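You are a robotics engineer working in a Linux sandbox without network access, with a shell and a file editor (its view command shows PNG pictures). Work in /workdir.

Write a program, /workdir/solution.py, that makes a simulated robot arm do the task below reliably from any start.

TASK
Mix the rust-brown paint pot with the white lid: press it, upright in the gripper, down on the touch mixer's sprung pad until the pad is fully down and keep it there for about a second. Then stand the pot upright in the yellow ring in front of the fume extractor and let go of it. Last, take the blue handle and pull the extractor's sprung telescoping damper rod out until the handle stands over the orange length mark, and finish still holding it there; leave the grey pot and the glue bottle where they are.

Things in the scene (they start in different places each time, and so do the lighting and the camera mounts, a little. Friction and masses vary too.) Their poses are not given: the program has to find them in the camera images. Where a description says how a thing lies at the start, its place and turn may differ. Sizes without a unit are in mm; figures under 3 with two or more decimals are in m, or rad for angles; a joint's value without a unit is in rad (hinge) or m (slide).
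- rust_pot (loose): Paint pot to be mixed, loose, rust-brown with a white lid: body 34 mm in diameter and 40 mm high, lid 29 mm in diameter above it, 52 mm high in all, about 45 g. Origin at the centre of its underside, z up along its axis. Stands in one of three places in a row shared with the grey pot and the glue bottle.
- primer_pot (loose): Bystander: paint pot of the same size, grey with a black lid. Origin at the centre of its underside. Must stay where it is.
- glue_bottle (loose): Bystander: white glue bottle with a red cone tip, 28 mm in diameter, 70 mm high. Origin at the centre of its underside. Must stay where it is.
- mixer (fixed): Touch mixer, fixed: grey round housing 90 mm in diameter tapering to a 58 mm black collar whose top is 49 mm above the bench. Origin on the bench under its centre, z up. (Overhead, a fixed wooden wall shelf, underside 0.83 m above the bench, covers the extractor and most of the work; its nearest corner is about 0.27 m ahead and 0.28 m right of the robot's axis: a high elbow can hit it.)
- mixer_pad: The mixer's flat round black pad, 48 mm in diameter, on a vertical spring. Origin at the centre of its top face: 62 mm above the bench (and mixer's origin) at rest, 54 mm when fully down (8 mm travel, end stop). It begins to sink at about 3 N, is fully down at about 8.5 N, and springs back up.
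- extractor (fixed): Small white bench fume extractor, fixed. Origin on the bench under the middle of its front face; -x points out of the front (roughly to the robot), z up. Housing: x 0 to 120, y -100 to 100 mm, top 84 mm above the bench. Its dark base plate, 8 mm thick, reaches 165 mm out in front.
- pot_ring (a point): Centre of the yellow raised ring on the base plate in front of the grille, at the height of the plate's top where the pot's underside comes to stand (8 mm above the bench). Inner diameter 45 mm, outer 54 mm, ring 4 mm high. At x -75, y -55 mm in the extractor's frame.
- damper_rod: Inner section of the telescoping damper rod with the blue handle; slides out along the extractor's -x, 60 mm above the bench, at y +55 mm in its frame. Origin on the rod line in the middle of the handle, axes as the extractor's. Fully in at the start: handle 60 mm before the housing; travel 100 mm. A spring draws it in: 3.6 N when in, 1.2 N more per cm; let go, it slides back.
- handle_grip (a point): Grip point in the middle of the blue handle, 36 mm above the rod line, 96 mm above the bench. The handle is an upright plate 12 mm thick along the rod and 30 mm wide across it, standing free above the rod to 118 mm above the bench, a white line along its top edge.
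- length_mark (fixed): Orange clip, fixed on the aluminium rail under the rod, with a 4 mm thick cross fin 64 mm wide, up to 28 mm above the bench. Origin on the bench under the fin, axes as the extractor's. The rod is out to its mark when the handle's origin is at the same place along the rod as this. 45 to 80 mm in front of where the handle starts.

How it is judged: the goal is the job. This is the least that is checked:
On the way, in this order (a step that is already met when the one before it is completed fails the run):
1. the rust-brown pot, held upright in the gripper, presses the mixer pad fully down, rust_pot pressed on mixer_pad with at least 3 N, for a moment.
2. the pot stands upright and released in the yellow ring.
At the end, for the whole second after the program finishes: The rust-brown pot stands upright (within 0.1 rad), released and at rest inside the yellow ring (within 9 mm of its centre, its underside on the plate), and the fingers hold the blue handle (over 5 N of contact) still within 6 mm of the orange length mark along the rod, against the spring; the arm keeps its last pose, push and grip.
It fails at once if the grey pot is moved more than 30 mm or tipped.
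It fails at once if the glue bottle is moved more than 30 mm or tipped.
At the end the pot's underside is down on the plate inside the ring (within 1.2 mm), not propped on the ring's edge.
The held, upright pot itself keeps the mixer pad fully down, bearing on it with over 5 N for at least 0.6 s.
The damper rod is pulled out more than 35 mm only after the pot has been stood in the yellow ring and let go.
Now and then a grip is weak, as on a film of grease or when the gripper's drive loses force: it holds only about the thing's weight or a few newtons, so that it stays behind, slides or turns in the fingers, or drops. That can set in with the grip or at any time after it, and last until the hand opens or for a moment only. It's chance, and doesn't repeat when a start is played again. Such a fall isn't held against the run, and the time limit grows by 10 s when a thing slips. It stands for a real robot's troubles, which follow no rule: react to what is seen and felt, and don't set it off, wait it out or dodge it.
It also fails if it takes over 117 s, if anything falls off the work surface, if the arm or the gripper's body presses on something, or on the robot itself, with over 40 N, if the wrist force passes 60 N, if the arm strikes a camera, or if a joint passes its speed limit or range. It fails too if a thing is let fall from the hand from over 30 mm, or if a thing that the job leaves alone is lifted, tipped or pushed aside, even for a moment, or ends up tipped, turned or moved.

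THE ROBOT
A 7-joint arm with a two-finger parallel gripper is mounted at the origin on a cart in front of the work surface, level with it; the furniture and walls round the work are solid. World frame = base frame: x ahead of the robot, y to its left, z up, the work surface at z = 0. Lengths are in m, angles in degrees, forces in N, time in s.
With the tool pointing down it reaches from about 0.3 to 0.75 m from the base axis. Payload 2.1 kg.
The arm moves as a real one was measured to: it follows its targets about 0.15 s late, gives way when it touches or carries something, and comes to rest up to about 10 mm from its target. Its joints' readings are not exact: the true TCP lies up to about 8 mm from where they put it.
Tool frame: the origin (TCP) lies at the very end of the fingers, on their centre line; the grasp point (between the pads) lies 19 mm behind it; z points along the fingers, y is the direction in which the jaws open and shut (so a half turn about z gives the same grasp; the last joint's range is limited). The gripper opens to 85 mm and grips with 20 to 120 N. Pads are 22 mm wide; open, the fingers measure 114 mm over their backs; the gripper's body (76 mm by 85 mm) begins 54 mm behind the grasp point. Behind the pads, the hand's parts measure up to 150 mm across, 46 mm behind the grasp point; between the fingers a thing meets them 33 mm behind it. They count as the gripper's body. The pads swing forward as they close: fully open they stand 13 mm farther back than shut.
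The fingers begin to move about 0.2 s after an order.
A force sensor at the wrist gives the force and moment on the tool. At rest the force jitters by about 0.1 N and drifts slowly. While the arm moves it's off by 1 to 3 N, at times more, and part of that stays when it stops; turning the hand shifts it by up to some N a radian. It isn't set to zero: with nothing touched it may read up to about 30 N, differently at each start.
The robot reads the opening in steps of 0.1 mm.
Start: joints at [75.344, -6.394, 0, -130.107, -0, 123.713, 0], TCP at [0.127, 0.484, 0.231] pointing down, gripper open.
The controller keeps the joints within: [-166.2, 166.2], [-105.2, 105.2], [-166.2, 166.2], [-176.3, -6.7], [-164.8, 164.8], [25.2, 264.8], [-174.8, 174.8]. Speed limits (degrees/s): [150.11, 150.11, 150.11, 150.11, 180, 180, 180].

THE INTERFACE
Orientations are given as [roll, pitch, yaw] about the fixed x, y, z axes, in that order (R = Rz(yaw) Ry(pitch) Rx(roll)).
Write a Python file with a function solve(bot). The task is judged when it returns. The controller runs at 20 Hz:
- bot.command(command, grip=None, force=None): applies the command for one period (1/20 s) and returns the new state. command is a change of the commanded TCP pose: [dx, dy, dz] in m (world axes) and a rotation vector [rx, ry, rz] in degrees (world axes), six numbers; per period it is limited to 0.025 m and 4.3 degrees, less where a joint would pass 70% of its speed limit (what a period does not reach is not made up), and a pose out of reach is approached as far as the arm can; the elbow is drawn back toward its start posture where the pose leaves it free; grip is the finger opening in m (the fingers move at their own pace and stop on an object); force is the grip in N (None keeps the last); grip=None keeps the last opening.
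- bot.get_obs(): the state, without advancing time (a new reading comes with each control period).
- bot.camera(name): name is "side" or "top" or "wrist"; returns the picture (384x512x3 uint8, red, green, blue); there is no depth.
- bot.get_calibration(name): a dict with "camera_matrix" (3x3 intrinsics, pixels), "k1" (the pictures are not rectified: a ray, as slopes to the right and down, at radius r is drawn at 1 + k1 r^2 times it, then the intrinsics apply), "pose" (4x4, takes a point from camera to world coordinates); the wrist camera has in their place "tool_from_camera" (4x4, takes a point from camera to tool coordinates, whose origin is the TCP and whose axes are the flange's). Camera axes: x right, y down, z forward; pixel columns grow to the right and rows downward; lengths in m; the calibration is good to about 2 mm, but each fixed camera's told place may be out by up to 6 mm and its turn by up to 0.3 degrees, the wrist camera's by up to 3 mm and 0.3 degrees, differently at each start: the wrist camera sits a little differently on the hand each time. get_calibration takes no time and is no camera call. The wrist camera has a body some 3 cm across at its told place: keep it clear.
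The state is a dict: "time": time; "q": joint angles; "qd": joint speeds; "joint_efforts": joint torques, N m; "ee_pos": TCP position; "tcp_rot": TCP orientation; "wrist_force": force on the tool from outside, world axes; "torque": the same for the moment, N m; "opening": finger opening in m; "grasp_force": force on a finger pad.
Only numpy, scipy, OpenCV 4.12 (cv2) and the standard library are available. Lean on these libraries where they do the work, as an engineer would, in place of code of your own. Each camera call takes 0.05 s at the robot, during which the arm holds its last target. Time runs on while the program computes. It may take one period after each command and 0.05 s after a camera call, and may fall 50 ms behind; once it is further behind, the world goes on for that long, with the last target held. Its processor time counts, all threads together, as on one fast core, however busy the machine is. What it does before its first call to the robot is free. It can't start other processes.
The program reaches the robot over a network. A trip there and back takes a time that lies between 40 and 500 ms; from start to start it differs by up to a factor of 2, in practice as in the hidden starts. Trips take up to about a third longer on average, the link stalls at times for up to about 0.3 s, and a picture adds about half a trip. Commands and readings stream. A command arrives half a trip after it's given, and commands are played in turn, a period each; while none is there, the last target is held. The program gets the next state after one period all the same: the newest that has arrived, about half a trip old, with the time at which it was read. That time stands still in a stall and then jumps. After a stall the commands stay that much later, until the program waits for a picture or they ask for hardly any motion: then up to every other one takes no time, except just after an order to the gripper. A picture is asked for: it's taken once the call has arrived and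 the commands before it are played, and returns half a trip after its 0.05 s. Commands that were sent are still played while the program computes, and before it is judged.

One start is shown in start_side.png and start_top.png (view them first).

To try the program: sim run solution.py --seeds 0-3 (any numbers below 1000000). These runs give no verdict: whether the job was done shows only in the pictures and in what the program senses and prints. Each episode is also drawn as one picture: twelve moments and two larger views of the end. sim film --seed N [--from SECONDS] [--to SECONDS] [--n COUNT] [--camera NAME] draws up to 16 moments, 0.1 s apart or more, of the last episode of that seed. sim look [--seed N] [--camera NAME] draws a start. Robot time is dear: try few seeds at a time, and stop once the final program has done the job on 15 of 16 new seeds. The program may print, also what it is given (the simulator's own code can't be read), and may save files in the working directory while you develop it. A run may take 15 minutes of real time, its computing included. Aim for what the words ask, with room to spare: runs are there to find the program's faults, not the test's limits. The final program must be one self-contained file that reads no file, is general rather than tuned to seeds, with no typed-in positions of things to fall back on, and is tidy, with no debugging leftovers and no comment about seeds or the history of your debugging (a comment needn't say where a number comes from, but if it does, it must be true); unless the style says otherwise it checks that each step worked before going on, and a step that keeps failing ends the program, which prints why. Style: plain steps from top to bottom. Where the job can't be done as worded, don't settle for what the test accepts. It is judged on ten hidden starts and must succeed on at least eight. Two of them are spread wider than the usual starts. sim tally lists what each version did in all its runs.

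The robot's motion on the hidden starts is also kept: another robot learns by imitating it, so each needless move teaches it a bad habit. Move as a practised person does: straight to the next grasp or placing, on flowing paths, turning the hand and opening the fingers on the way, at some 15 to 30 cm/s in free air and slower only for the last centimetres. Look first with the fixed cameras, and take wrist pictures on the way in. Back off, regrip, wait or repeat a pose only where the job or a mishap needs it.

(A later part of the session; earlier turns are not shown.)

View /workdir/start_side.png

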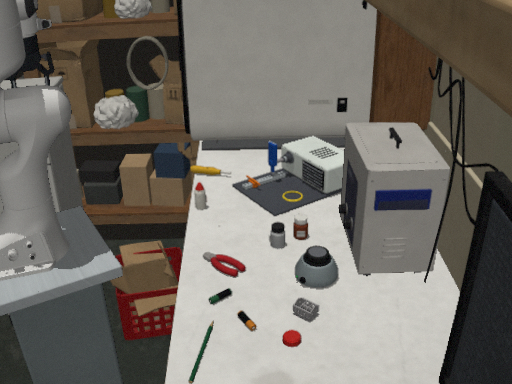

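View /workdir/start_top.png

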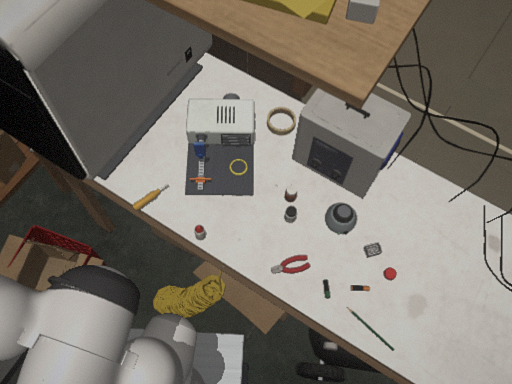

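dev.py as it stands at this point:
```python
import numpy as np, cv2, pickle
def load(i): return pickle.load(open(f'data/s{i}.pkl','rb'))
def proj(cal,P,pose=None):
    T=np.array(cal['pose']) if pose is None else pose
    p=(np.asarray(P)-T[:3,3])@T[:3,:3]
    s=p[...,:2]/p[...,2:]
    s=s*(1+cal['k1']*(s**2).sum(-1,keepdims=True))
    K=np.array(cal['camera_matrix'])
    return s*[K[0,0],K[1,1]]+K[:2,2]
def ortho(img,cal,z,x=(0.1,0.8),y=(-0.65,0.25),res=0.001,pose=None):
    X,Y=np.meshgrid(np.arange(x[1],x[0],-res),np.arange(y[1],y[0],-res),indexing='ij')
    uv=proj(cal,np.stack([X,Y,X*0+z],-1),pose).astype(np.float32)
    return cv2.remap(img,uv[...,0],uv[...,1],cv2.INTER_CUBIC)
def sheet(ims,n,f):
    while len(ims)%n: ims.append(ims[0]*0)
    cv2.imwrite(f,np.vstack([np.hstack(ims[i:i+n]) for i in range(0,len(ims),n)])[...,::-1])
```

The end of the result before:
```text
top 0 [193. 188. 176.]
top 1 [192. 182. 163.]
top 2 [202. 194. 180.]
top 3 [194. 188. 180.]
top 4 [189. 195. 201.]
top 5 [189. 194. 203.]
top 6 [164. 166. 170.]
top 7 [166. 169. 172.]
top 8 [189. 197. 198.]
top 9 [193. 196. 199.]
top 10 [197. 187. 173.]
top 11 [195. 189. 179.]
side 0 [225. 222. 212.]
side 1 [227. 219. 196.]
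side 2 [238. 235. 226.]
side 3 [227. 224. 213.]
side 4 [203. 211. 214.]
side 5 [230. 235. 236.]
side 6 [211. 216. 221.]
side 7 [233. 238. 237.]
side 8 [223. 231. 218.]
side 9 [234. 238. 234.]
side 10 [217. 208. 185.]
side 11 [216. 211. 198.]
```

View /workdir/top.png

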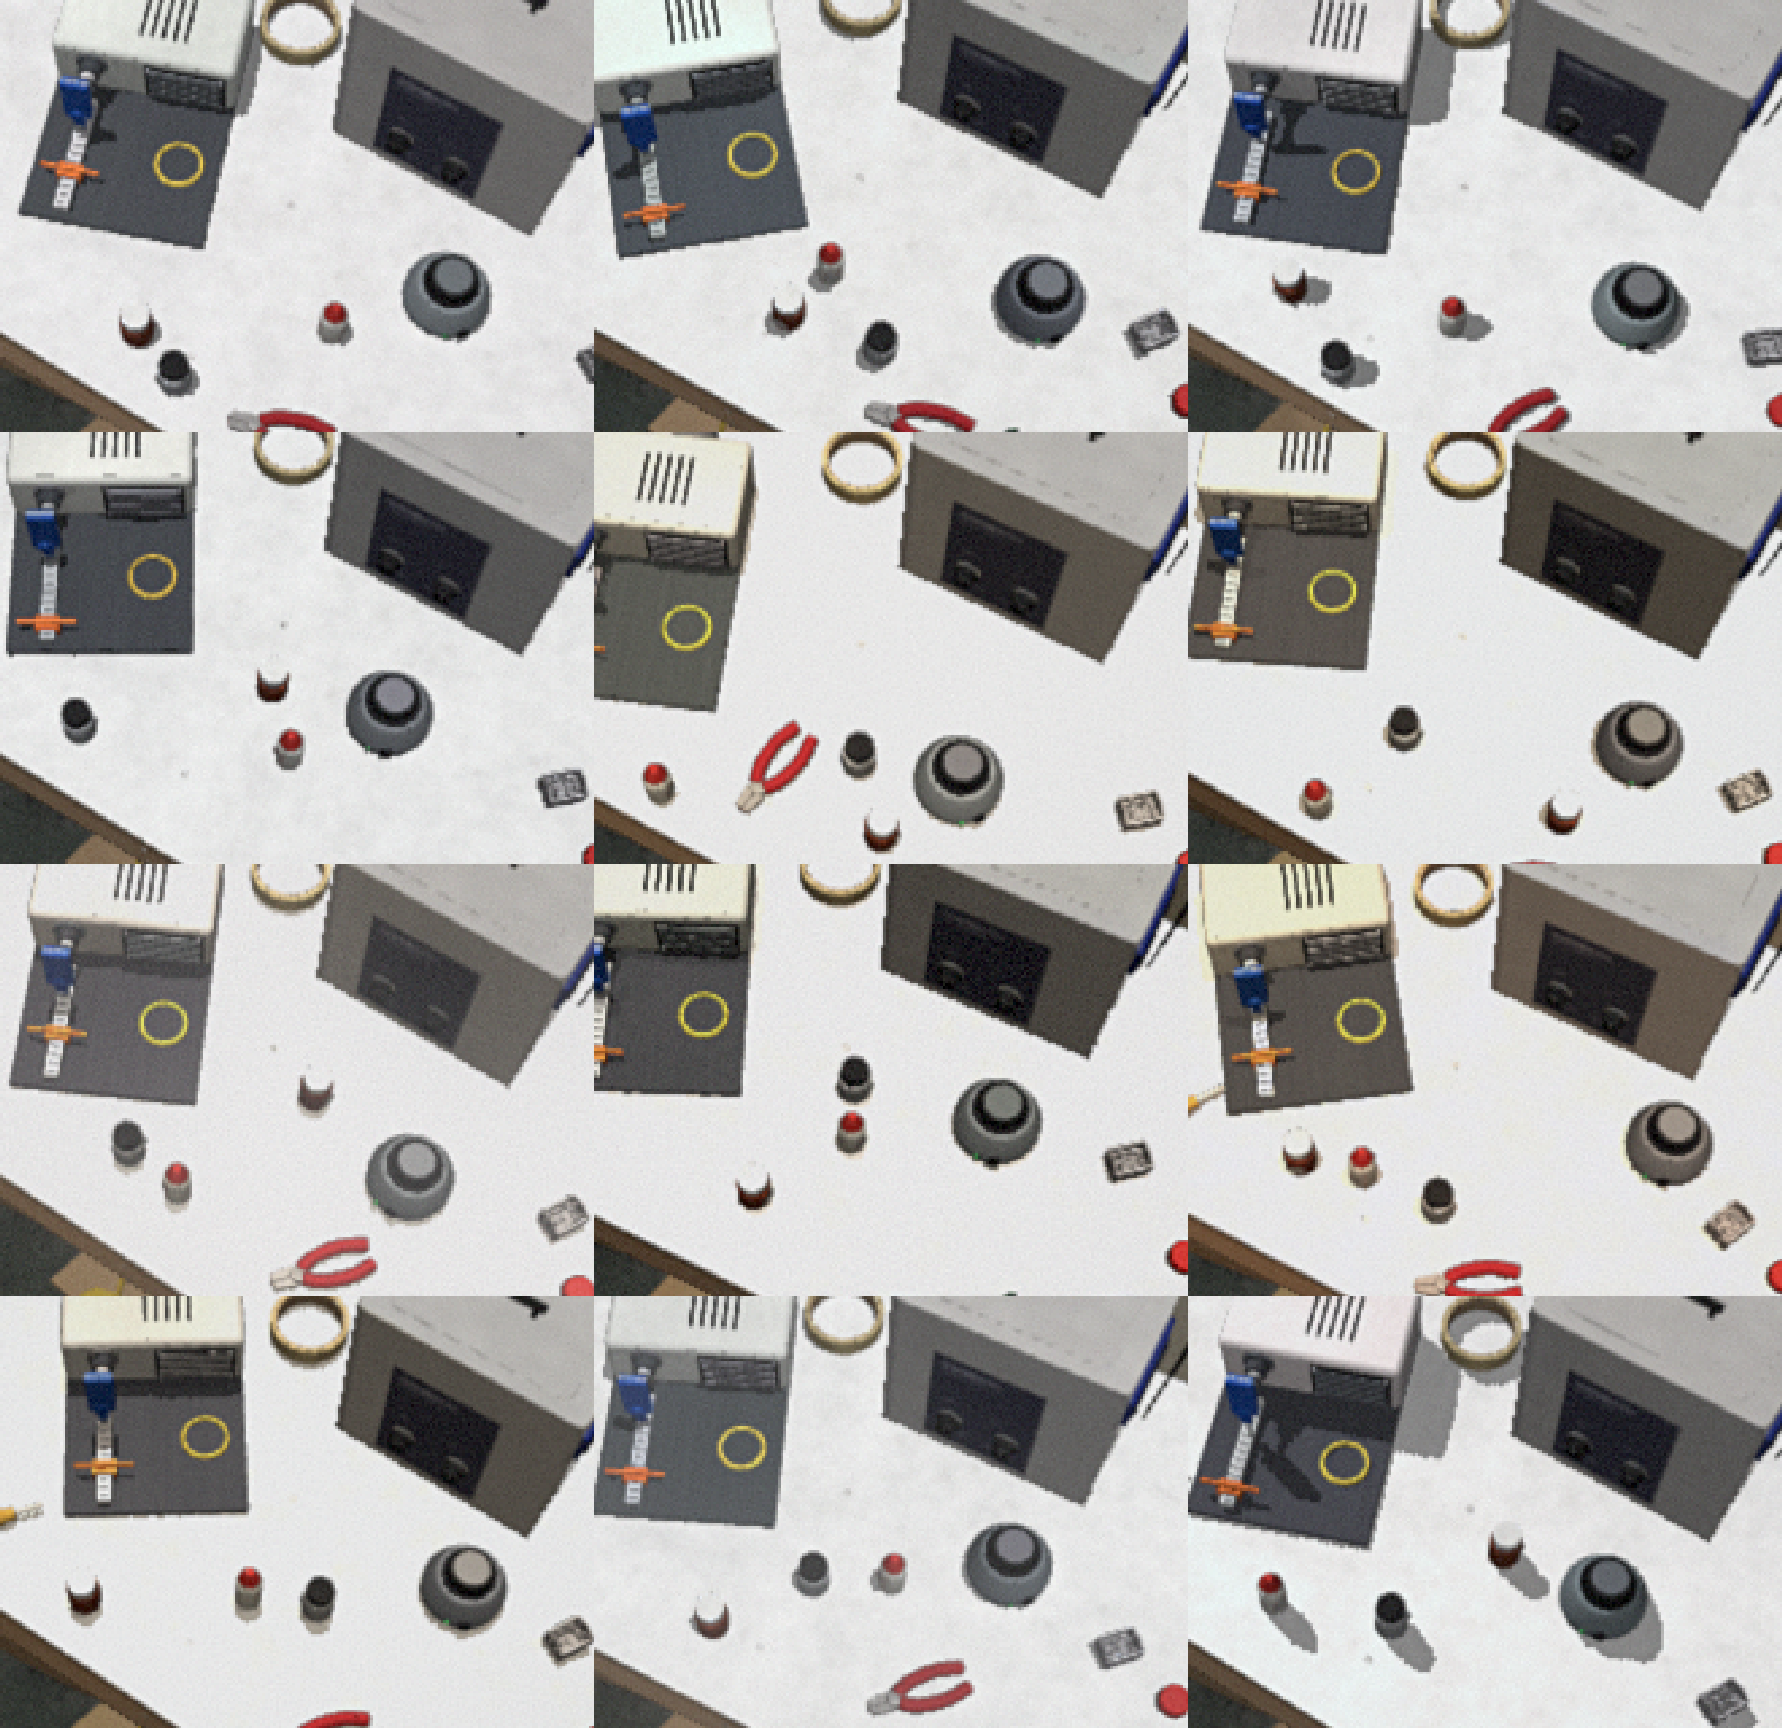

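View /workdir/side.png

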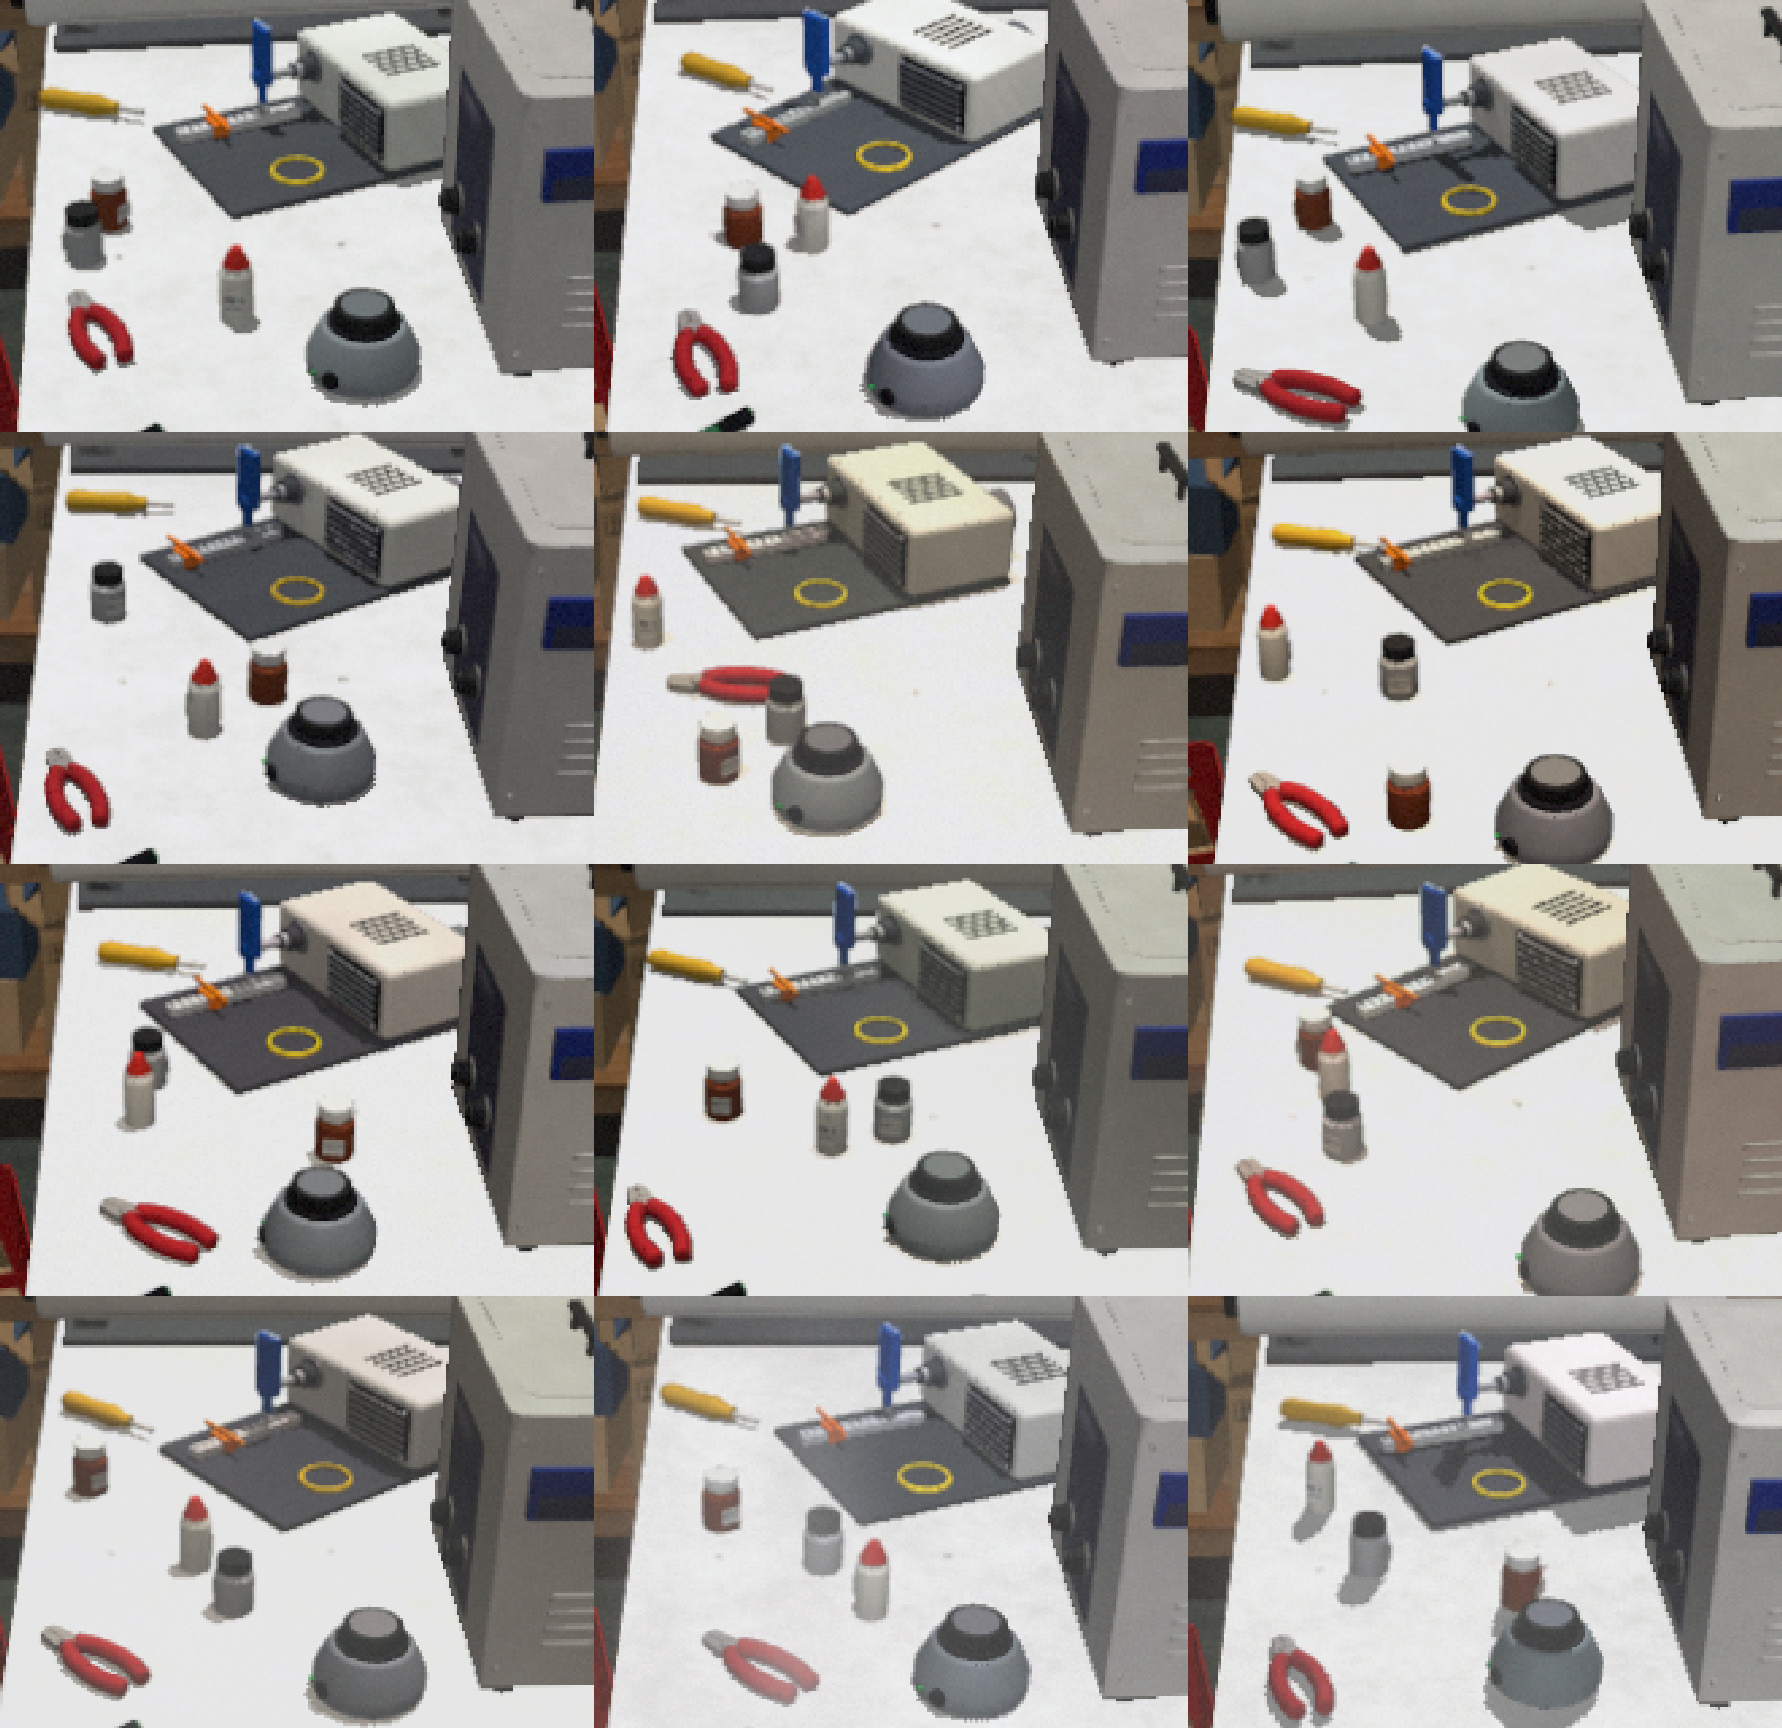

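```bash
cd /workdir; cat > vis.py <<'E'
import numpy as np, cv2
from scipy.spatial.transform import Rotation
cv2.setNumThreads(1)
WHITE=(1,1,1)
def circle(r,z,n=32):
    a=np.linspace(0,2*np.pi,n,endpoint=False)
    return np.c_[r*np.cos(a),r*np.sin(a),np.full(n,z)]/1000
def drum(*rz): return np.vstack([circle(r,z) for r,z in rz])
def box(x,y,z): return np.array([(a,b,c) for a in x for b in y for c in z])/1000
def grey(v): return (v,v,v)
RUST=[(drum((17,0),(17,40)),(.4,.17,.12)),(drum((14.5,41),(14.5,52)),grey(.7)),(circle(14.5,52),WHITE)]
PRIMER=[(drum((17,0),(17,40)),grey(.5)),(drum((14.5,41),(14.5,52)),grey(.17))]
GLUE=[(drum((14,0),(14,46)),grey(.68)),(drum((11,50),(3,70)),(.85,.2,.2))]
MIXER=[(drum((45,0),(44,15),(38,32),(30,43)),grey(.47)),(drum((29,42),(29,49),(24,62)),grey(.13)),(circle(21,62),grey(.55))]
RING=[(circle(45,8),grey(.3)),(drum((27,8),(27,12)),(.9,.8,.25)),(circle(22.5,12),grey(.3))]
class View:
    def __init__(s,img,cal,pose):
        s.K=np.array(cal['camera_matrix']); s.k1=cal['k1']; s.pose=np.array(pose)
        px=img[::3,::3].reshape(-1,3).astype(np.float32); v=px.mean(1)
        lo,hi=np.percentile(v,[85,95])
        s.img=features(img/np.median(px[(v>=lo)&(v<=hi)],0))
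    def project(s,P):
        p=(P-s.pose[:3,3])@s.pose[:3,:3]
        u=p[...,:2]/p[...,2:]
        u=u*(1+s.k1*(u**2).sum(-1,keepdims=True))
        return u*s.K[0,0]+s.K[:2,2]
    def on_plane(s,uv,z):
        u=cv2.undistortPoints(np.reshape(uv,(-1,1,2)).astype(float),s.K,np.array([s.k1,0,0,0]))[:,0]
        d=np.c_[u,np.ones(len(u))]@s.pose[:3,:3].T
        return np.squeeze(s.pose[:3,3]+d*(z-s.pose[2,3])/d[:,2:])
def features(rgb):
    return (np.asarray(rgb,np.float32)@np.array([[1/3,1.5,.5],[1/3,-1.5,.5],[1/3,0,-1]],np.float32))
def render(view,model,at,yaw=0,margin=3):
    R=Rotation.from_euler('z',yaw,degrees=True).as_matrix()
    parts=[view.project(p@R.T+at) for p,_ in model]
    al=np.vstack(parts); lo=np.floor(al.min(0))-margin; w,h=(np.ceil(al.max(0))+margin+1-lo).astype(int)
    t=np.ones((h*4,w*4,3),np.float32)
    for uv,(_,c) in zip(parts,model):
        cv2.fillConvexPoly(t,cv2.convexHull(np.round((uv-lo+.375)*4).astype(np.int32)),c)
    return features(cv2.resize(t,(w,h),interpolation=cv2.INTER_AREA)),lo.astype(int)
def match(view,model,at,reach,yaw=0,count=1):
    t,lo=render(view,model,at,yaw)
    pad=cv2.copyMakeBorder(view.img,*[200]*4,cv2.BORDER_REPLICATE)
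    x0,y0=lo+200-reach
    sc=cv2.matchTemplate(pad[y0:y0+t.shape[0]+2*reach,x0:x0+t.shape[1]+2*reach],t,cv2.TM_CCOEFF_NORMED)
    out=[]
    mid=at+[0,0,np.vstack([p for p,_ in model])[:,2].mean()]
    for _ in range(count):
        _,v,_,p=cv2.minMaxLoc(sc)
        q=view.on_plane(view.project(mid)+np.array(p)-reach,mid[2]); q[2]=at[2]
        out.append((v,q)); cv2.circle(sc,p,8,-1,-1)
    return out
def find(top,side,model):
    c=top.on_plane(top.K[:2,2],0)
    res=[]
    for v,p in match(top,model,c,130,count=6):
        v,p=match(top,model,p,4)[0]
        w,q=match(side,model,p,7)[0]
        res.append((v+.5*w,v,w,p,q))
    return sorted(res,key=lambda r:-r[0])
if __name__=='__main__':
    from dev import load
    import time
    np.set_printoptions(precision=3,suppress=True)
    for n,m in dict(rust=RUST,primer=PRIMER,glue=GLUE,mixer=MIXER,ring=RING).items():
      for i in range(12):
        d=load(i); top=View(d['top'],d['top_cal'],d['top_cal']['pose']); side=View(d['side'],d['side_cal'],d['side_cal']['pose'])
        t=time.time(); r=find(top,side,m)
        print(n,i,np.array(r[0][:3]),r[0][3][:2],(r[0][4]-r[0][3])[:2],'2nd',np.array(r[1][:3]),r[1][3][:2],round(time.time()-t,3))
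E
python3 vis.py
```

```text
rust 0 [1.223 0.862 0.722] [ 0.439 -0.08 ] [-0.013 -0.003] 2nd [0.828 0.54  0.574] [ 0.298 -0.461] 0.04
rust 1 [1.208 0.826 0.764] [ 0.423 -0.148] [ 0.005 -0.014] 2nd [0.871 0.618 0.506] [0.553 0.159] 0.035
rust 2 [1.232 0.82  0.823] [ 0.47  -0.049] [-0.004  0.009] 2nd [0.836 0.557 0.559] [ 0.299 -0.46 ] 0.032
rust 3 [1.297 0.904 0.787] [ 0.511 -0.224] [-0.005 -0.003] 2nd [0.898 0.57  0.656] [ 0.474 -0.02 ] 0.033
rust 4 [1.376 0.932 0.888] [ 0.364 -0.243] [ 0.002 -0.006] 2nd [0.838 0.546 0.585] [ 0.286 -0.459] 0.032
rust 5 [1.4   0.926 0.947] [ 0.372 -0.331] [0.002 0.007] 2nd [0.865 0.551 0.628] [ 0.397 -0.514] 0.03
rust 6 [1.319 0.895 0.848] [ 0.53  -0.278] [0.008 0.01 ] 2nd [0.844 0.546 0.596] [ 0.295 -0.462] 0.032
rust 7 [1.387 0.929 0.916] [ 0.425 -0.127] [-0.006  0.004] 2nd [0.902 0.562 0.681] [ 0.434 -0.5  ] 0.032
rust 8 [1.243 0.936 0.613] [ 0.476 -0.067] [-0.001 -0.006] 2nd [0.834 0.576 0.515] [ 0.435 -0.209] 0.031
rust 9 [1.307 0.881 0.852] [ 0.455 -0.02 ] [-0.016  0.003] 2nd [0.864 0.562 0.604] [ 0.299 -0.46 ] 0.035
rust 10 [1.373 0.914 0.919] [ 0.436 -0.082] [0.001 0.011] 2nd [0.833 0.598 0.471] [0.52  0.154] 0.032
rust 11 [1.207 0.826 0.762] [ 0.524 -0.269] [0.014 0.012] 2nd [0.894 0.572 0.645] [ 0.283 -0.462] 0.032
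primer 0 [1.249 0.921 0.655] [ 0.386 -0.119] [-0.01  -0.004] 2nd [1.011 0.695 0.632] [ 0.441 -0.276] 0.032
primer 1 [1.291 0.934 0.714] [ 0.382 -0.238] [ 0.005 -0.018] 2nd [0.973 0.764 0.418] [ 0.388 -0.508] 0.031
primer 2 [1.321 0.876 0.89 ] [ 0.38  -0.101] [-0.002  0.007] 2nd [0.965 0.597 0.736] [ 0.452 -0.066] 0.03
primer 3 [1.438 0.959 0.96 ] [ 0.456 -0.027] [-0.003 -0.005] 2nd [1.03  0.703 0.653] [ 0.428 -0.241] 0.031
primer 4 [1.221 0.948 0.546] [ 0.44  -0.223] [ 0.004 -0.002] 2nd [0.952 0.649 0.607] [ 0.411 -0.026] 0.03
primer 5 [1.398 0.932 0.932] [ 0.459 -0.17 ] [0.005 0.008] 2nd [0.962 0.622 0.68 ] [ 0.358 -0.323] 0.032
primer 6 [1.251 0.955 0.593] [ 0.452 -0.087] [0.003 0.004] 2nd [1.052 0.728 0.647] [ 0.511 -0.276] 0.035
primer 7 [1.383 0.915 0.937] [ 0.536 -0.236] [-0.009 -0.   ] 2nd [1.033 0.65  0.765] [ 0.408 -0.129] 0.033
primer 8 [1.391 0.955 0.874] [ 0.417 -0.208] [-0.    -0.005] 2nd [0.917 0.739 0.357] [ 0.38  -0.498] 0.033
primer 9 [1.377 0.938 0.879] [ 0.463 -0.261] [-0.014 -0.001] 2nd [1.133 0.745 0.776] [ 0.437 -0.025] 0.033
primer 10 [1.37  0.951 0.839] [ 0.475 -0.187] [0.    0.005] 2nd [1.004 0.717 0.573] [ 0.471 -0.268] 0.033
primer 11 [1.316 0.876 0.879] [ 0.438 -0.154] [0.013 0.008] 2nd [1.004 0.729 0.55 ] [ 0.358 -0.483] 0.033
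glue 0 [1.29  0.865 0.851] [ 0.445 -0.275] [-0.009  0.002] 2nd [0.629 0.42  0.418] [ 0.299 -0.256] 0.033
glue 1 [1.156 0.827 0.658] [ 0.468 -0.192] [ 0.007 -0.01 ] 2nd [0.68  0.446 0.468] [ 0.383 -0.237] 0.031
glue 2 [1.192 0.792 0.799] [ 0.429 -0.215] [-0.001  0.011] 2nd [0.663 0.442 0.443] [ 0.38  -0.099] 0.031
glue 3 [1.318 0.883 0.87 ] [ 0.432 -0.243] [-0.002  0.001] 2nd [0.714 0.483 0.462] [ 0.457 -0.025] 0.032
glue 4 [1.33  0.897 0.866] [ 0.414 -0.024] [ 0.002 -0.001] 2nd [0.668 0.48  0.375] [ 0.44  -0.223] 0.033
glue 5 [1.317 0.88  0.874] [ 0.384 -0.084] [0.005 0.014] 2nd [0.693 0.479 0.428] [ 0.46 -0.17] 0.031
glue 6 [1.193 0.849 0.688] [ 0.412 -0.14 ] [0.009 0.011] 2nd [0.683 0.467 0.432] [ 0.452 -0.088] 0.037
glue 7 [1.233 0.856 0.754] [ 0.477 -0.229] [-0.006  0.004] 2nd [0.686 0.475 0.421] [ 0.536 -0.236] 0.034
glue 8 [1.193 0.902 0.581] [ 0.456 -0.133] [ 0.002 -0.001] 2nd [0.691 0.485 0.412] [ 0.418 -0.208] 0.031
glue 9 [1.211 0.839 0.744] [ 0.47  -0.188] [-0.015  0.003] 2nd [0.713 0.502 0.421] [ 0.432 -0.026] 0.032
glue 10 [1.31  0.855 0.911] [ 0.474 -0.27 ] [0.001 0.009] 2nd [0.659 0.474 0.371] [ 0.478 -0.188] 0.032
glue 11 [1.157 0.784 0.746] [ 0.457 -0.034] [0.015 0.017] 2nd [0.675 0.436 0.478] [ 0.265 -0.3  ] 0.033
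mixer 0 [1.404 0.941 0.927] [ 0.482 -0.393] [-0.01  -0.002] 2nd [1.138 0.679 0.917] [ 0.494 -0.393] 0.037
mixer 1 [1.396 0.934 0.923] [ 0.433 -0.402] [ 0.004 -0.011] 2nd [1.161 0.764 0.794] [ 0.424 -0.396] 0.038
mixer 2 [1.353 0.905 0.894] [ 0.446 -0.407] [-0.001  0.009] 2nd [0.699 0.534 0.329] [ 0.946 -0.297] 0.038
mixer 3 [1.351 0.94  0.821] [ 0.482 -0.345] [-0.004 -0.002] 2nd [0.779 0.52  0.518] [ 0.709 -0.094] 0.036
mixer 4 [1.329 0.928 0.802] [ 0.417 -0.323] [ 0.002 -0.005] 2nd [0.716 0.483 0.467] [ 0.665 -0.066] 0.037
mixer 5 [1.386 0.927 0.917] [ 0.45  -0.412] [0.004 0.006] 2nd [1.116 0.653 0.927] [ 0.45  -0.401] 0.039
mixer 6 [1.369 0.929 0.879] [ 0.441 -0.379] [0.002 0.007] 2nd [0.76  0.514 0.492] [ 0.674 -0.12 ] 0.037
mixer 7 [1.375 0.926 0.899] [ 0.485 -0.379] [-0.006  0.003] 2nd [0.76  0.531 0.458] [ 0.701 -0.092] 0.039
mixer 8 [1.391 0.934 0.915] [ 0.476 -0.452] [ 0.001 -0.005] 2nd [0.766 0.516 0.5  ] [ 0.712 -0.136] 0.035
mixer 9 [1.37  0.911 0.918] [ 0.492 -0.412] [-0.013 -0.   ] 2nd [1.218 0.76  0.915] [ 0.486 -0.409] 0.036
mixer 10 [1.412 0.948 0.927] [ 0.483 -0.394] [0.001 0.008] 2nd [0.748 0.498 0.5  ] [ 0.71 -0.13] 0.037
mixer 11 [1.255 0.869 0.773] [ 0.474 -0.372] [0.011 0.011] 2nd [1.151 0.769 0.765] [ 0.465 -0.375] 0.037
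ring 0 [1.073 0.802 0.54 ] [ 0.484 -0.395] [-0.018 -0.009] 2nd [0.666 0.479 0.373] [ 0.935 -0.303] 0.034
ring 1 [1.068 0.803 0.53 ] [ 0.431 -0.401] [-0.001 -0.019] 2nd [0.712 0.489 0.445] [ 0.677 -0.1  ] 0.034
ring 2 [1.028 0.768 0.519] [ 0.447 -0.409] [-0.009 -0.006] 2nd [0.677 0.503 0.348] [ 0.944 -0.296] 0.033
ring 3 [1.101 0.812 0.577] [ 0.481 -0.345] [-0.008 -0.008] 2nd [0.727 0.52  0.414] [ 0.93  -0.301] 0.034
ring 4 [1.075 0.811 0.53 ] [ 0.415 -0.323] [-0.001 -0.012] 2nd [0.656 0.456 0.401] [ 0.545 -0.045] 0.034
ring 5 [1.076 0.809 0.534] [ 0.451 -0.414] [-0.002  0.001] 2nd [0.662 0.483 0.358] [ 0.929 -0.299] 0.034
ring 6 [1.053 0.793 0.519] [ 0.442 -0.381] [-0.002  0.005] 2nd [0.717 0.512 0.41 ] [ 0.936 -0.294] 0.034
ring 7 [1.097 0.798 0.6  ] [ 0.488 -0.378] [-0.014 -0.005] 2nd [0.658 0.502 0.311] [ 0.707 -0.09 ] 0.033
ring 8 [1.079 0.791 0.575] [ 0.475 -0.451] [-0.003 -0.01 ] 2nd [0.644 0.486 0.316] [ 0.714 -0.132] 0.034
ring 9 [1.039 0.76  0.559] [ 0.494 -0.414] [-0.019 -0.001] 2nd [0.679 0.521 0.315] [ 0.735 -0.125] 0.035
ring 10 [1.087 0.812 0.552] [ 0.485 -0.395] [-0.005  0.003] 2nd [0.729 0.526 0.408] [ 0.933 -0.295] 0.036
ring 11 [1.001 0.757 0.488] [ 0.475 -0.371] [0.019 0.019] 2nd [0.888 0.647 0.482] [ 0.464 -0.376] 0.039
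```

```bash
cd /workdir; cat > t2.py <<'E'
from vis import *
from dev import load,sheet
import time
np.set_printoptions(precision=3,suppress=True)
RO=np.array([-.075,-.055,0]); BL=(.12,.28,.6)
EXT=[(box((-165,120),(-100,100),(0,8)),grey(.32)),
 (drum((27,8),(27,12))+RO,(.9,.8,.25)),(circle(22.5,12)+RO,grey(.32)),
 (box((-150,-10),(47,63),(8,14)),grey(.9)),
 (box((0,120),(-100,100),(8,84)),grey(.5)),(box((0,120),(-100,100),(84,)),grey(.98)),
 (box((0,),(-90,-5),(18,72)),grey(.2)),
 (box((-66,-54),(40,70),(52,118)),BL)]
def find_ext(top):
    c=top.on_plane(top.K[:2,2],0)
    v,p,y=max(((*match(top,EXT,c,130,y)[0],y) for y in range(-40,41,10)),key=lambda r:r[0])
    for st in (8,4,2,1):
        v,p,y=max(((*match(top,EXT,p,8,k)[0],k) for k in (y-st,y,y+st)),key=lambda r:r[0])
    return v,p,y
if __name__=='__main__':
  ims=[]
  for i in range(12):
    d=load(i); top=View(d['top'],d['top_cal'],d['top_cal']['pose']); side=View(d['side'],d['side_cal'],d['side_cal']['pose'])
    t=time.time(); v,p,y=find_ext(top); print(i,v,p,y,time.time()-t)
    im=cv2.resize(d['top'],None,fx=4,fy=4,interpolation=cv2.INTER_CUBIC)
    R=Rotation.from_euler('z',y,degrees=True).as_matrix()
    for P,_ in EXT: cv2.polylines(im,[cv2.convexHull((top.project(P@R.T+p)*4+1.5).astype(np.int32))],True,(255,0,255))
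    u=(top.project(p)*4).astype(int); ims.append(im[u[1]-180:u[1]+260,u[0]-200:u[0]+200])
  sheet(ims,4,'a.png')
E
python3 t2.py
```

View /workdir/a.png

```text
0 0.8840576410293579 [ 0.712 -0.074  0.   ] -11 0.17212986946105957
1 0.8957633376121521 [ 0.667 -0.046  0.   ] 9 0.16946697235107422
2 0.8845011591911316 [ 0.685 -0.07   0.   ] -8 0.15786194801330566
3 0.8709073662757874 [ 0.705 -0.034  0.   ] 2 0.15749216079711914
4 0.8233952522277832 [ 0.677 -0.006  0.   ] -9 0.15992307662963867
5 0.8696823716163635 [ 0.709 -0.044  0.   ] -5 0.15690326690673828
6 0.9083432555198669 [ 0.677 -0.059  0.   ] -2 0.15788960456848145
7 0.8799740076065063 [ 0.709 -0.035  0.   ] -6 0.1661219596862793
8 0.8909637331962585 [ 0.705 -0.072  0.   ] 5 0.16981029510498047
9 0.903298556804657 [ 0.723 -0.068  0.   ] 6 0.1634364128112793
10 0.897163987159729 [ 0.718 -0.072  0.   ] -7 0.15234041213989258
11 0.8610544800758362 [ 0.7   -0.054  0.   ] -9 0.19669532775878906
```

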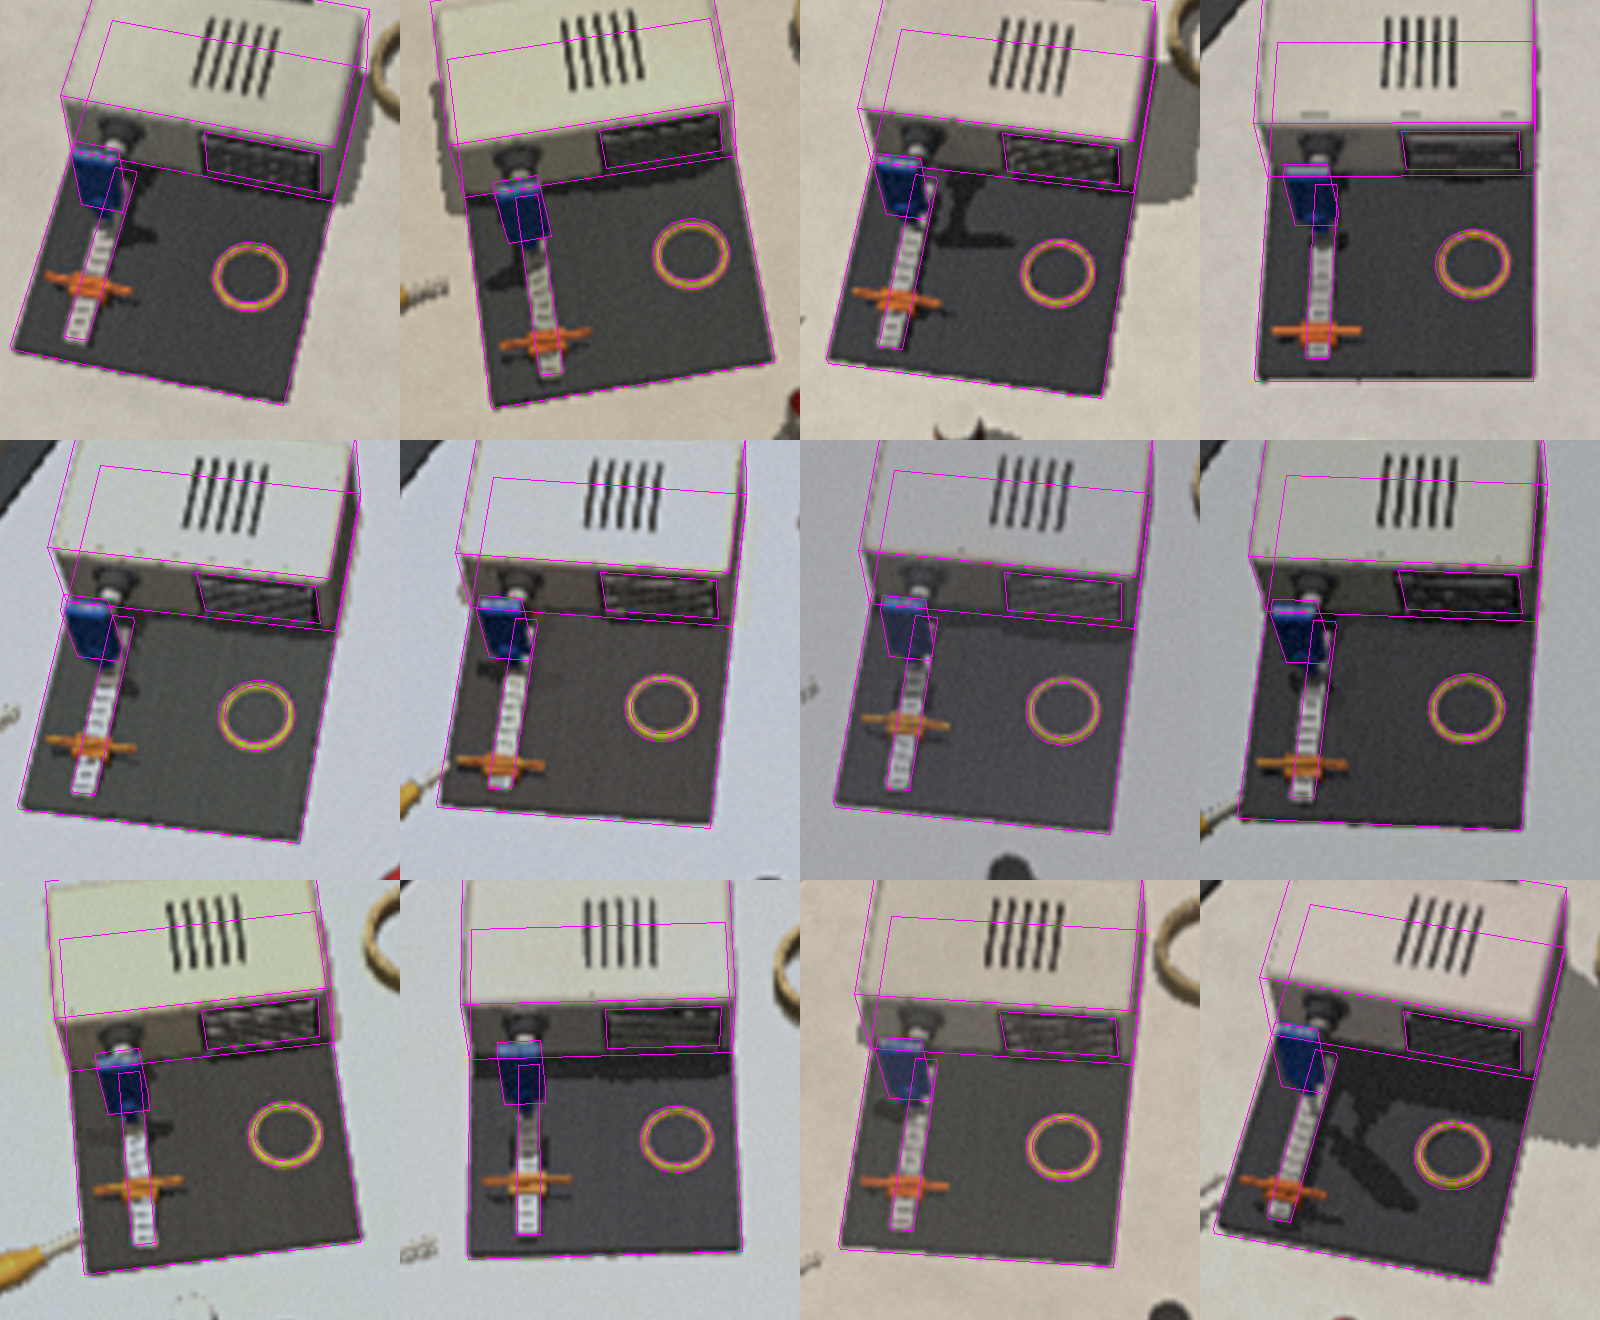

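```bash
cd /workdir; (sed '/^if __name__/,$d' vis.py; sed -e '1,3d' -e '/^if __name__/,$d' t2.py; cat <<'E'
import pickle
def pose(o):
    T=np.eye(4); T[:3,:3]=Rotation.from_euler('xyz',o['tcp_rot'],degrees=True).as_matrix(); T[:3,3]=o['ee_pos']; return T
def solve(bot):
    log=[];pics=[]
    o=bot.get_obs(); cmd=np.r_[o['ee_pos'],o['tcp_rot'][2]]
    def step(t,grip=None,force=None):
        d=t-cmd; cmd[:]=t
        o=bot.command([*d[:3],0,0,d[3]],grip,force); log.append((cmd.copy(),o)); return o
    def move(t,v=.2,grip=None):
        t=np.array(t); s=cmd.copy()
        n=int(20*max(np.linalg.norm((t-s)[:3])/v,abs(t[3]-s[3])/40,.5))
        for i in range(1,n+1):
            u=i/n; step(s+(t-s)*(3*u*u-2*u**3),grip)
    def wait(n,grip=None,force=None):
        for _ in range(n): step(cmd.copy(),grip,force)
    wc=bot.get_calibration('wrist')
    def pic(name,w=12):
        wait(w); im=bot.camera('wrist'); o=bot.get_obs(); pics.append((name,im,o,len(log)))
        print(name,o['time'],(o['ee_pos']-cmd[:3])*1000,o['tcp_rot'],o['wrist_force'],o['opening'],o['grasp_force'])
        return View(im,wc,pose(o)@wc['tool_from_camera'])
    tc=bot.get_calibration('top'); sc=bot.get_calibration('side')
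    top=View(bot.camera('top'),tc,tc['pose']); side=View(bot.camera('side'),sc,sc['pose'])
    pot=find(top,side,RUST)[0][3]; mix=find(top,side,MIXER)[0][3]; _,e,ey=find_ext(top)
    R=Rotation.from_euler('z',ey,degrees=True).as_matrix()
    yaw=np.degrees(np.arctan2(pot[1],pot[0]))
    move([*pot[:2],.14,yaw],grip=.06); pic('pot14')
    move([*pot[:2],.09,yaw]); v=pic('pot09')
    s,p=match(v,RUST,pot,40)[0]; s,p=match(v,RUST,p,10)[0]; print(s,p-pot); off=p-pot
    err=bot.get_obs()['ee_pos']-cmd[:3]
    move([*(p-err)[:2],.018,yaw],.1); pic('low')
    wait(25,0,40); pic('grip',1)
    move([*cmd[:2],.11,yaw]); pic('lift')
    mix=mix+off; yaw=np.degrees(np.arctan2(mix[1],mix[0]))
    move([*mix[:2],.11,yaw]); pic('mix')
    f0=bot.get_obs()['wrist_force'][2]
    move([*mix[:2],.092,yaw])
    for i in range(120):
        o=step(cmd+[0,0,-.0005,0])
        if o['wrist_force'][2]-f0>14: break
    pic('press',20)
    move([*cmd[:2],.12,yaw])
    ring=e+R@RO+off
    move([*ring[:2],.12,ey]); pic('ring12')
    move([*ring[:2],.07,ey]); pic('ring07')
    f0=bot.get_obs()['wrist_force'][2]
    move([*ring[:2],.04,ey]); pic('ring04')
    for i in range(120):
        o=step(cmd+[0,0,-.0005,0])
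        if o['wrist_force'][2]-f0>4: break
    pic('down'); wait(15,.055)
    move([*cmd[:2],.15,ey]); pic('left')
    h=e+R@[-.06,.055,0]+off
    move([*h[:2],.15,ey+90],grip=.045); pic('h15')
    move([*h[:2],.08,ey+90],.1); pic('h08')
    wait(25,0,60); pic('hgrip',1)
    move(cmd+[*(R@[-.06,0,0]),0],.06); pic('pull',20)
    pics.append(('top',bot.camera('top'),None,0)); pics.append(('side',bot.camera('side'),None,0))
    pickle.dump(dict(log=log,pics=pics,wc=wc,tc=tc,sc=sc,pot=pot,mix=mix,e=e,ey=ey),open('data/x_%d.pkl'%(abs(tc['pose'][0][3])*1e7),'wb'))
E
) > explore.py; sim run explore.py --seeds 9-10
```

```text
seed 9: ran (46.76 s, 0.19 s of it while the program computed)
  peaks (forces smoothed over 0.04 s; joint_speed as a share of its limit): {'wrist_N': 20.85, 'joint_speed': 0.29}
  printed:
    pot14 5.35 [-5.347 -0.647  1.755] [179.333   0.605  -2.867] [-4.807 -3.156 -5.595] 0.059983 0.0
    pot09 6.9917 [-3.61  -1.137 -1.864] [179.175   0.97   -2.874] [-4.946 -3.289 -5.516] 0.059983 0.0
    0.7926644086837769 [-0.001  0.     0.   ]
    low 8.8583 [-4.697 -0.004  0.07 ] [179.565   0.94   -2.946] [-4.743 -3.268 -5.583] 0.059983 0.0
    grip 10.7167 [-3.876  1.032  0.267] [-179.914    0.884   -3.162] [-5.388 -3.658 -3.441] 0.032718000000000004 39.86014187335968
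    lift 12.4083 [-0.336  3.048 -0.332] [-179.168   -0.155   -2.095] [-4.66  -3.234 -5.844] 0.032718000000000004 39.717469811439514
    mix 15.5667 [ 0.482  1.18  -1.345] [-179.983   -0.931  -39.243] [-5.386 -3.151 -6.079] 0.032718000000000004 39.69947397708893
    press 21.675 [-4.41   7.094 21.424] [-179.627    1.138  -39.475] [-8.816  0.565 14.756] 0.032718000000000004 41.689170598983765
    ring12 24.8083 [-0.678  1.404 -0.539] [179.934  -0.949   5.307] [-4.786 -3.013 -6.086] 0.032718000000000004 39.71617519855499
    ring07 26.7083 [-3.837 -0.433 -2.123] [179.734   0.872   5.601] [-4.794 -3.242 -6.116] 0.032718000000000004 39.7012460231781
    ring04 28.45 [-5.298  0.071 -1.535] [179.875   1.125   5.616] [-4.8   -3.306 -5.944] 0.032718000000000004 39.706193804740906
    down 31.7917 [-5.444  0.164 10.614] [179.846   1.111   5.6  ] [-6.272 -2.726  2.878] 0.032718000000000004 40.59027314186096
    left 34.3583 [-0.197 -1.672 -0.699] [179.28   -0.106   5.563] [-4.695 -3.447 -5.685] 0.055062 0.0
    h15 37.875 [ 3.747  1.36  -4.447] [-179.814   -0.351   95.309] [-3.756 -2.26  -5.617] 0.044954 0.0
    h08 39.7167 [-4.435 -0.767 -2.242] [-178.887    0.259   95.573] [-3.863 -2.242 -5.448] 0.044954 0.0
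    hgrip 41.5583 [-3.131 -0.593 -2.135] [-179.167    0.144   95.268] [-9.242 -2.384 -3.977] 0.011438 62.606695890426636
    pull 44.1583 [13.654  1.602 -2.722] [179.714   0.222  95.322] [ 4.966 -0.781 -6.645] 0.011438 58.76181900501251
seed 10: ran (48.03 s, 0.12 s of it while the program computed)
  peaks (forces smoothed over 0.04 s; joint_speed as a share of its limit): {'wrist_N': 21.36, 'joint_speed': 0.29}
  printed:
    pot14 5.8417 [-5.549  0.433  1.64 ] [179.359   0.652 -10.873] [ 2.934 13.088  7.311] 0.059983 0.0
    pot09 7.5917 [-3.727 -0.501 -1.673] [179.154   0.948 -10.863] [ 3.012 13.251  7.401] 0.059983 0.0
    0.8004902601242065 [ 0.007 -0.007  0.   ]
    low 9.5417 [-4.057  0.838 -0.834] [179.586   0.927 -10.957] [ 3.048 13.059  7.256] 0.059983 0.0
    grip 11.6083 [-3.063  1.851 -0.661] [-179.835    0.872  -11.202] [ 2.715 12.787  9.363] 0.032851000000000005 39.8202520608902
    lift 13.3833 [ 0.033  3.258 -0.304] [-179.171   -0.155  -10.098] [ 3.118 13.181  6.992] 0.032851000000000005 39.71696376800537
    mix 16.225 [-0.26   0.714 -1.056] [179.754  -0.92  -38.415] [ 3.287 12.798  6.92 ] 0.032585 41.015825271606445
    press 22.275 [-4.523  7.081 22.169] [-179.603    1.113  -38.766] [-0.181 16.539 28.228] 0.032585 43.147847056388855
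    ring12 25.7 [-0.623  1.543 -0.48 ] [-179.784   -0.937   -7.722] [ 2.931 13.175  6.816] 0.032585 41.07811152935028
    ring07 27.5333 [-6.471  0.382 -0.329] [179.647   1.05   -7.452] [ 2.984 13.265  6.904] 0.032585 41.060078144073486
    ring04 29.4083 [-6.253  0.134 -0.425] [179.585   1.087  -7.371] [ 2.977 13.089  6.916] 0.032585 41.061628460884094
    down 32.4333 [-3.977  1.144  8.864] [179.69    0.657  -7.38 ] [ 3.24  13.755 14.515] 0.032585 41.76171541213989
    left 34.9917 [-1.052 -1.585 -0.953] [179.296  -0.06   -7.424] [ 3.054 13.15   7.344] 0.055062 0.0
    h15 38.5083 [-0.817  0.706 -0.076] [179.062  -0.205  82.322] [ 2.219 12.595  7.294] 0.044954 0.0
    h08 40.4083 [-3.986 -0.802 -2.634] [-178.997    0.482   82.57 ] [ 2.368 12.476  7.366] 0.044954 0.0
    hgrip 42.5333 [-2.898 -0.88  -2.525] [-179.21     0.491   82.36 ] [-3.387 12.741  8.411] 0.011438 63.427216212730855
    pull 45.2 [13.859 -2.268 -3.086] [179.566   0.411  82.381] [11.253 11.59   5.974] 0.011438 58.342679142951965
seed 9 drawn, picture: /workdir/pics/film_14_9.png
seed 10 drawn, picture: /workdir/pics/film_14_10.png
2 run
```

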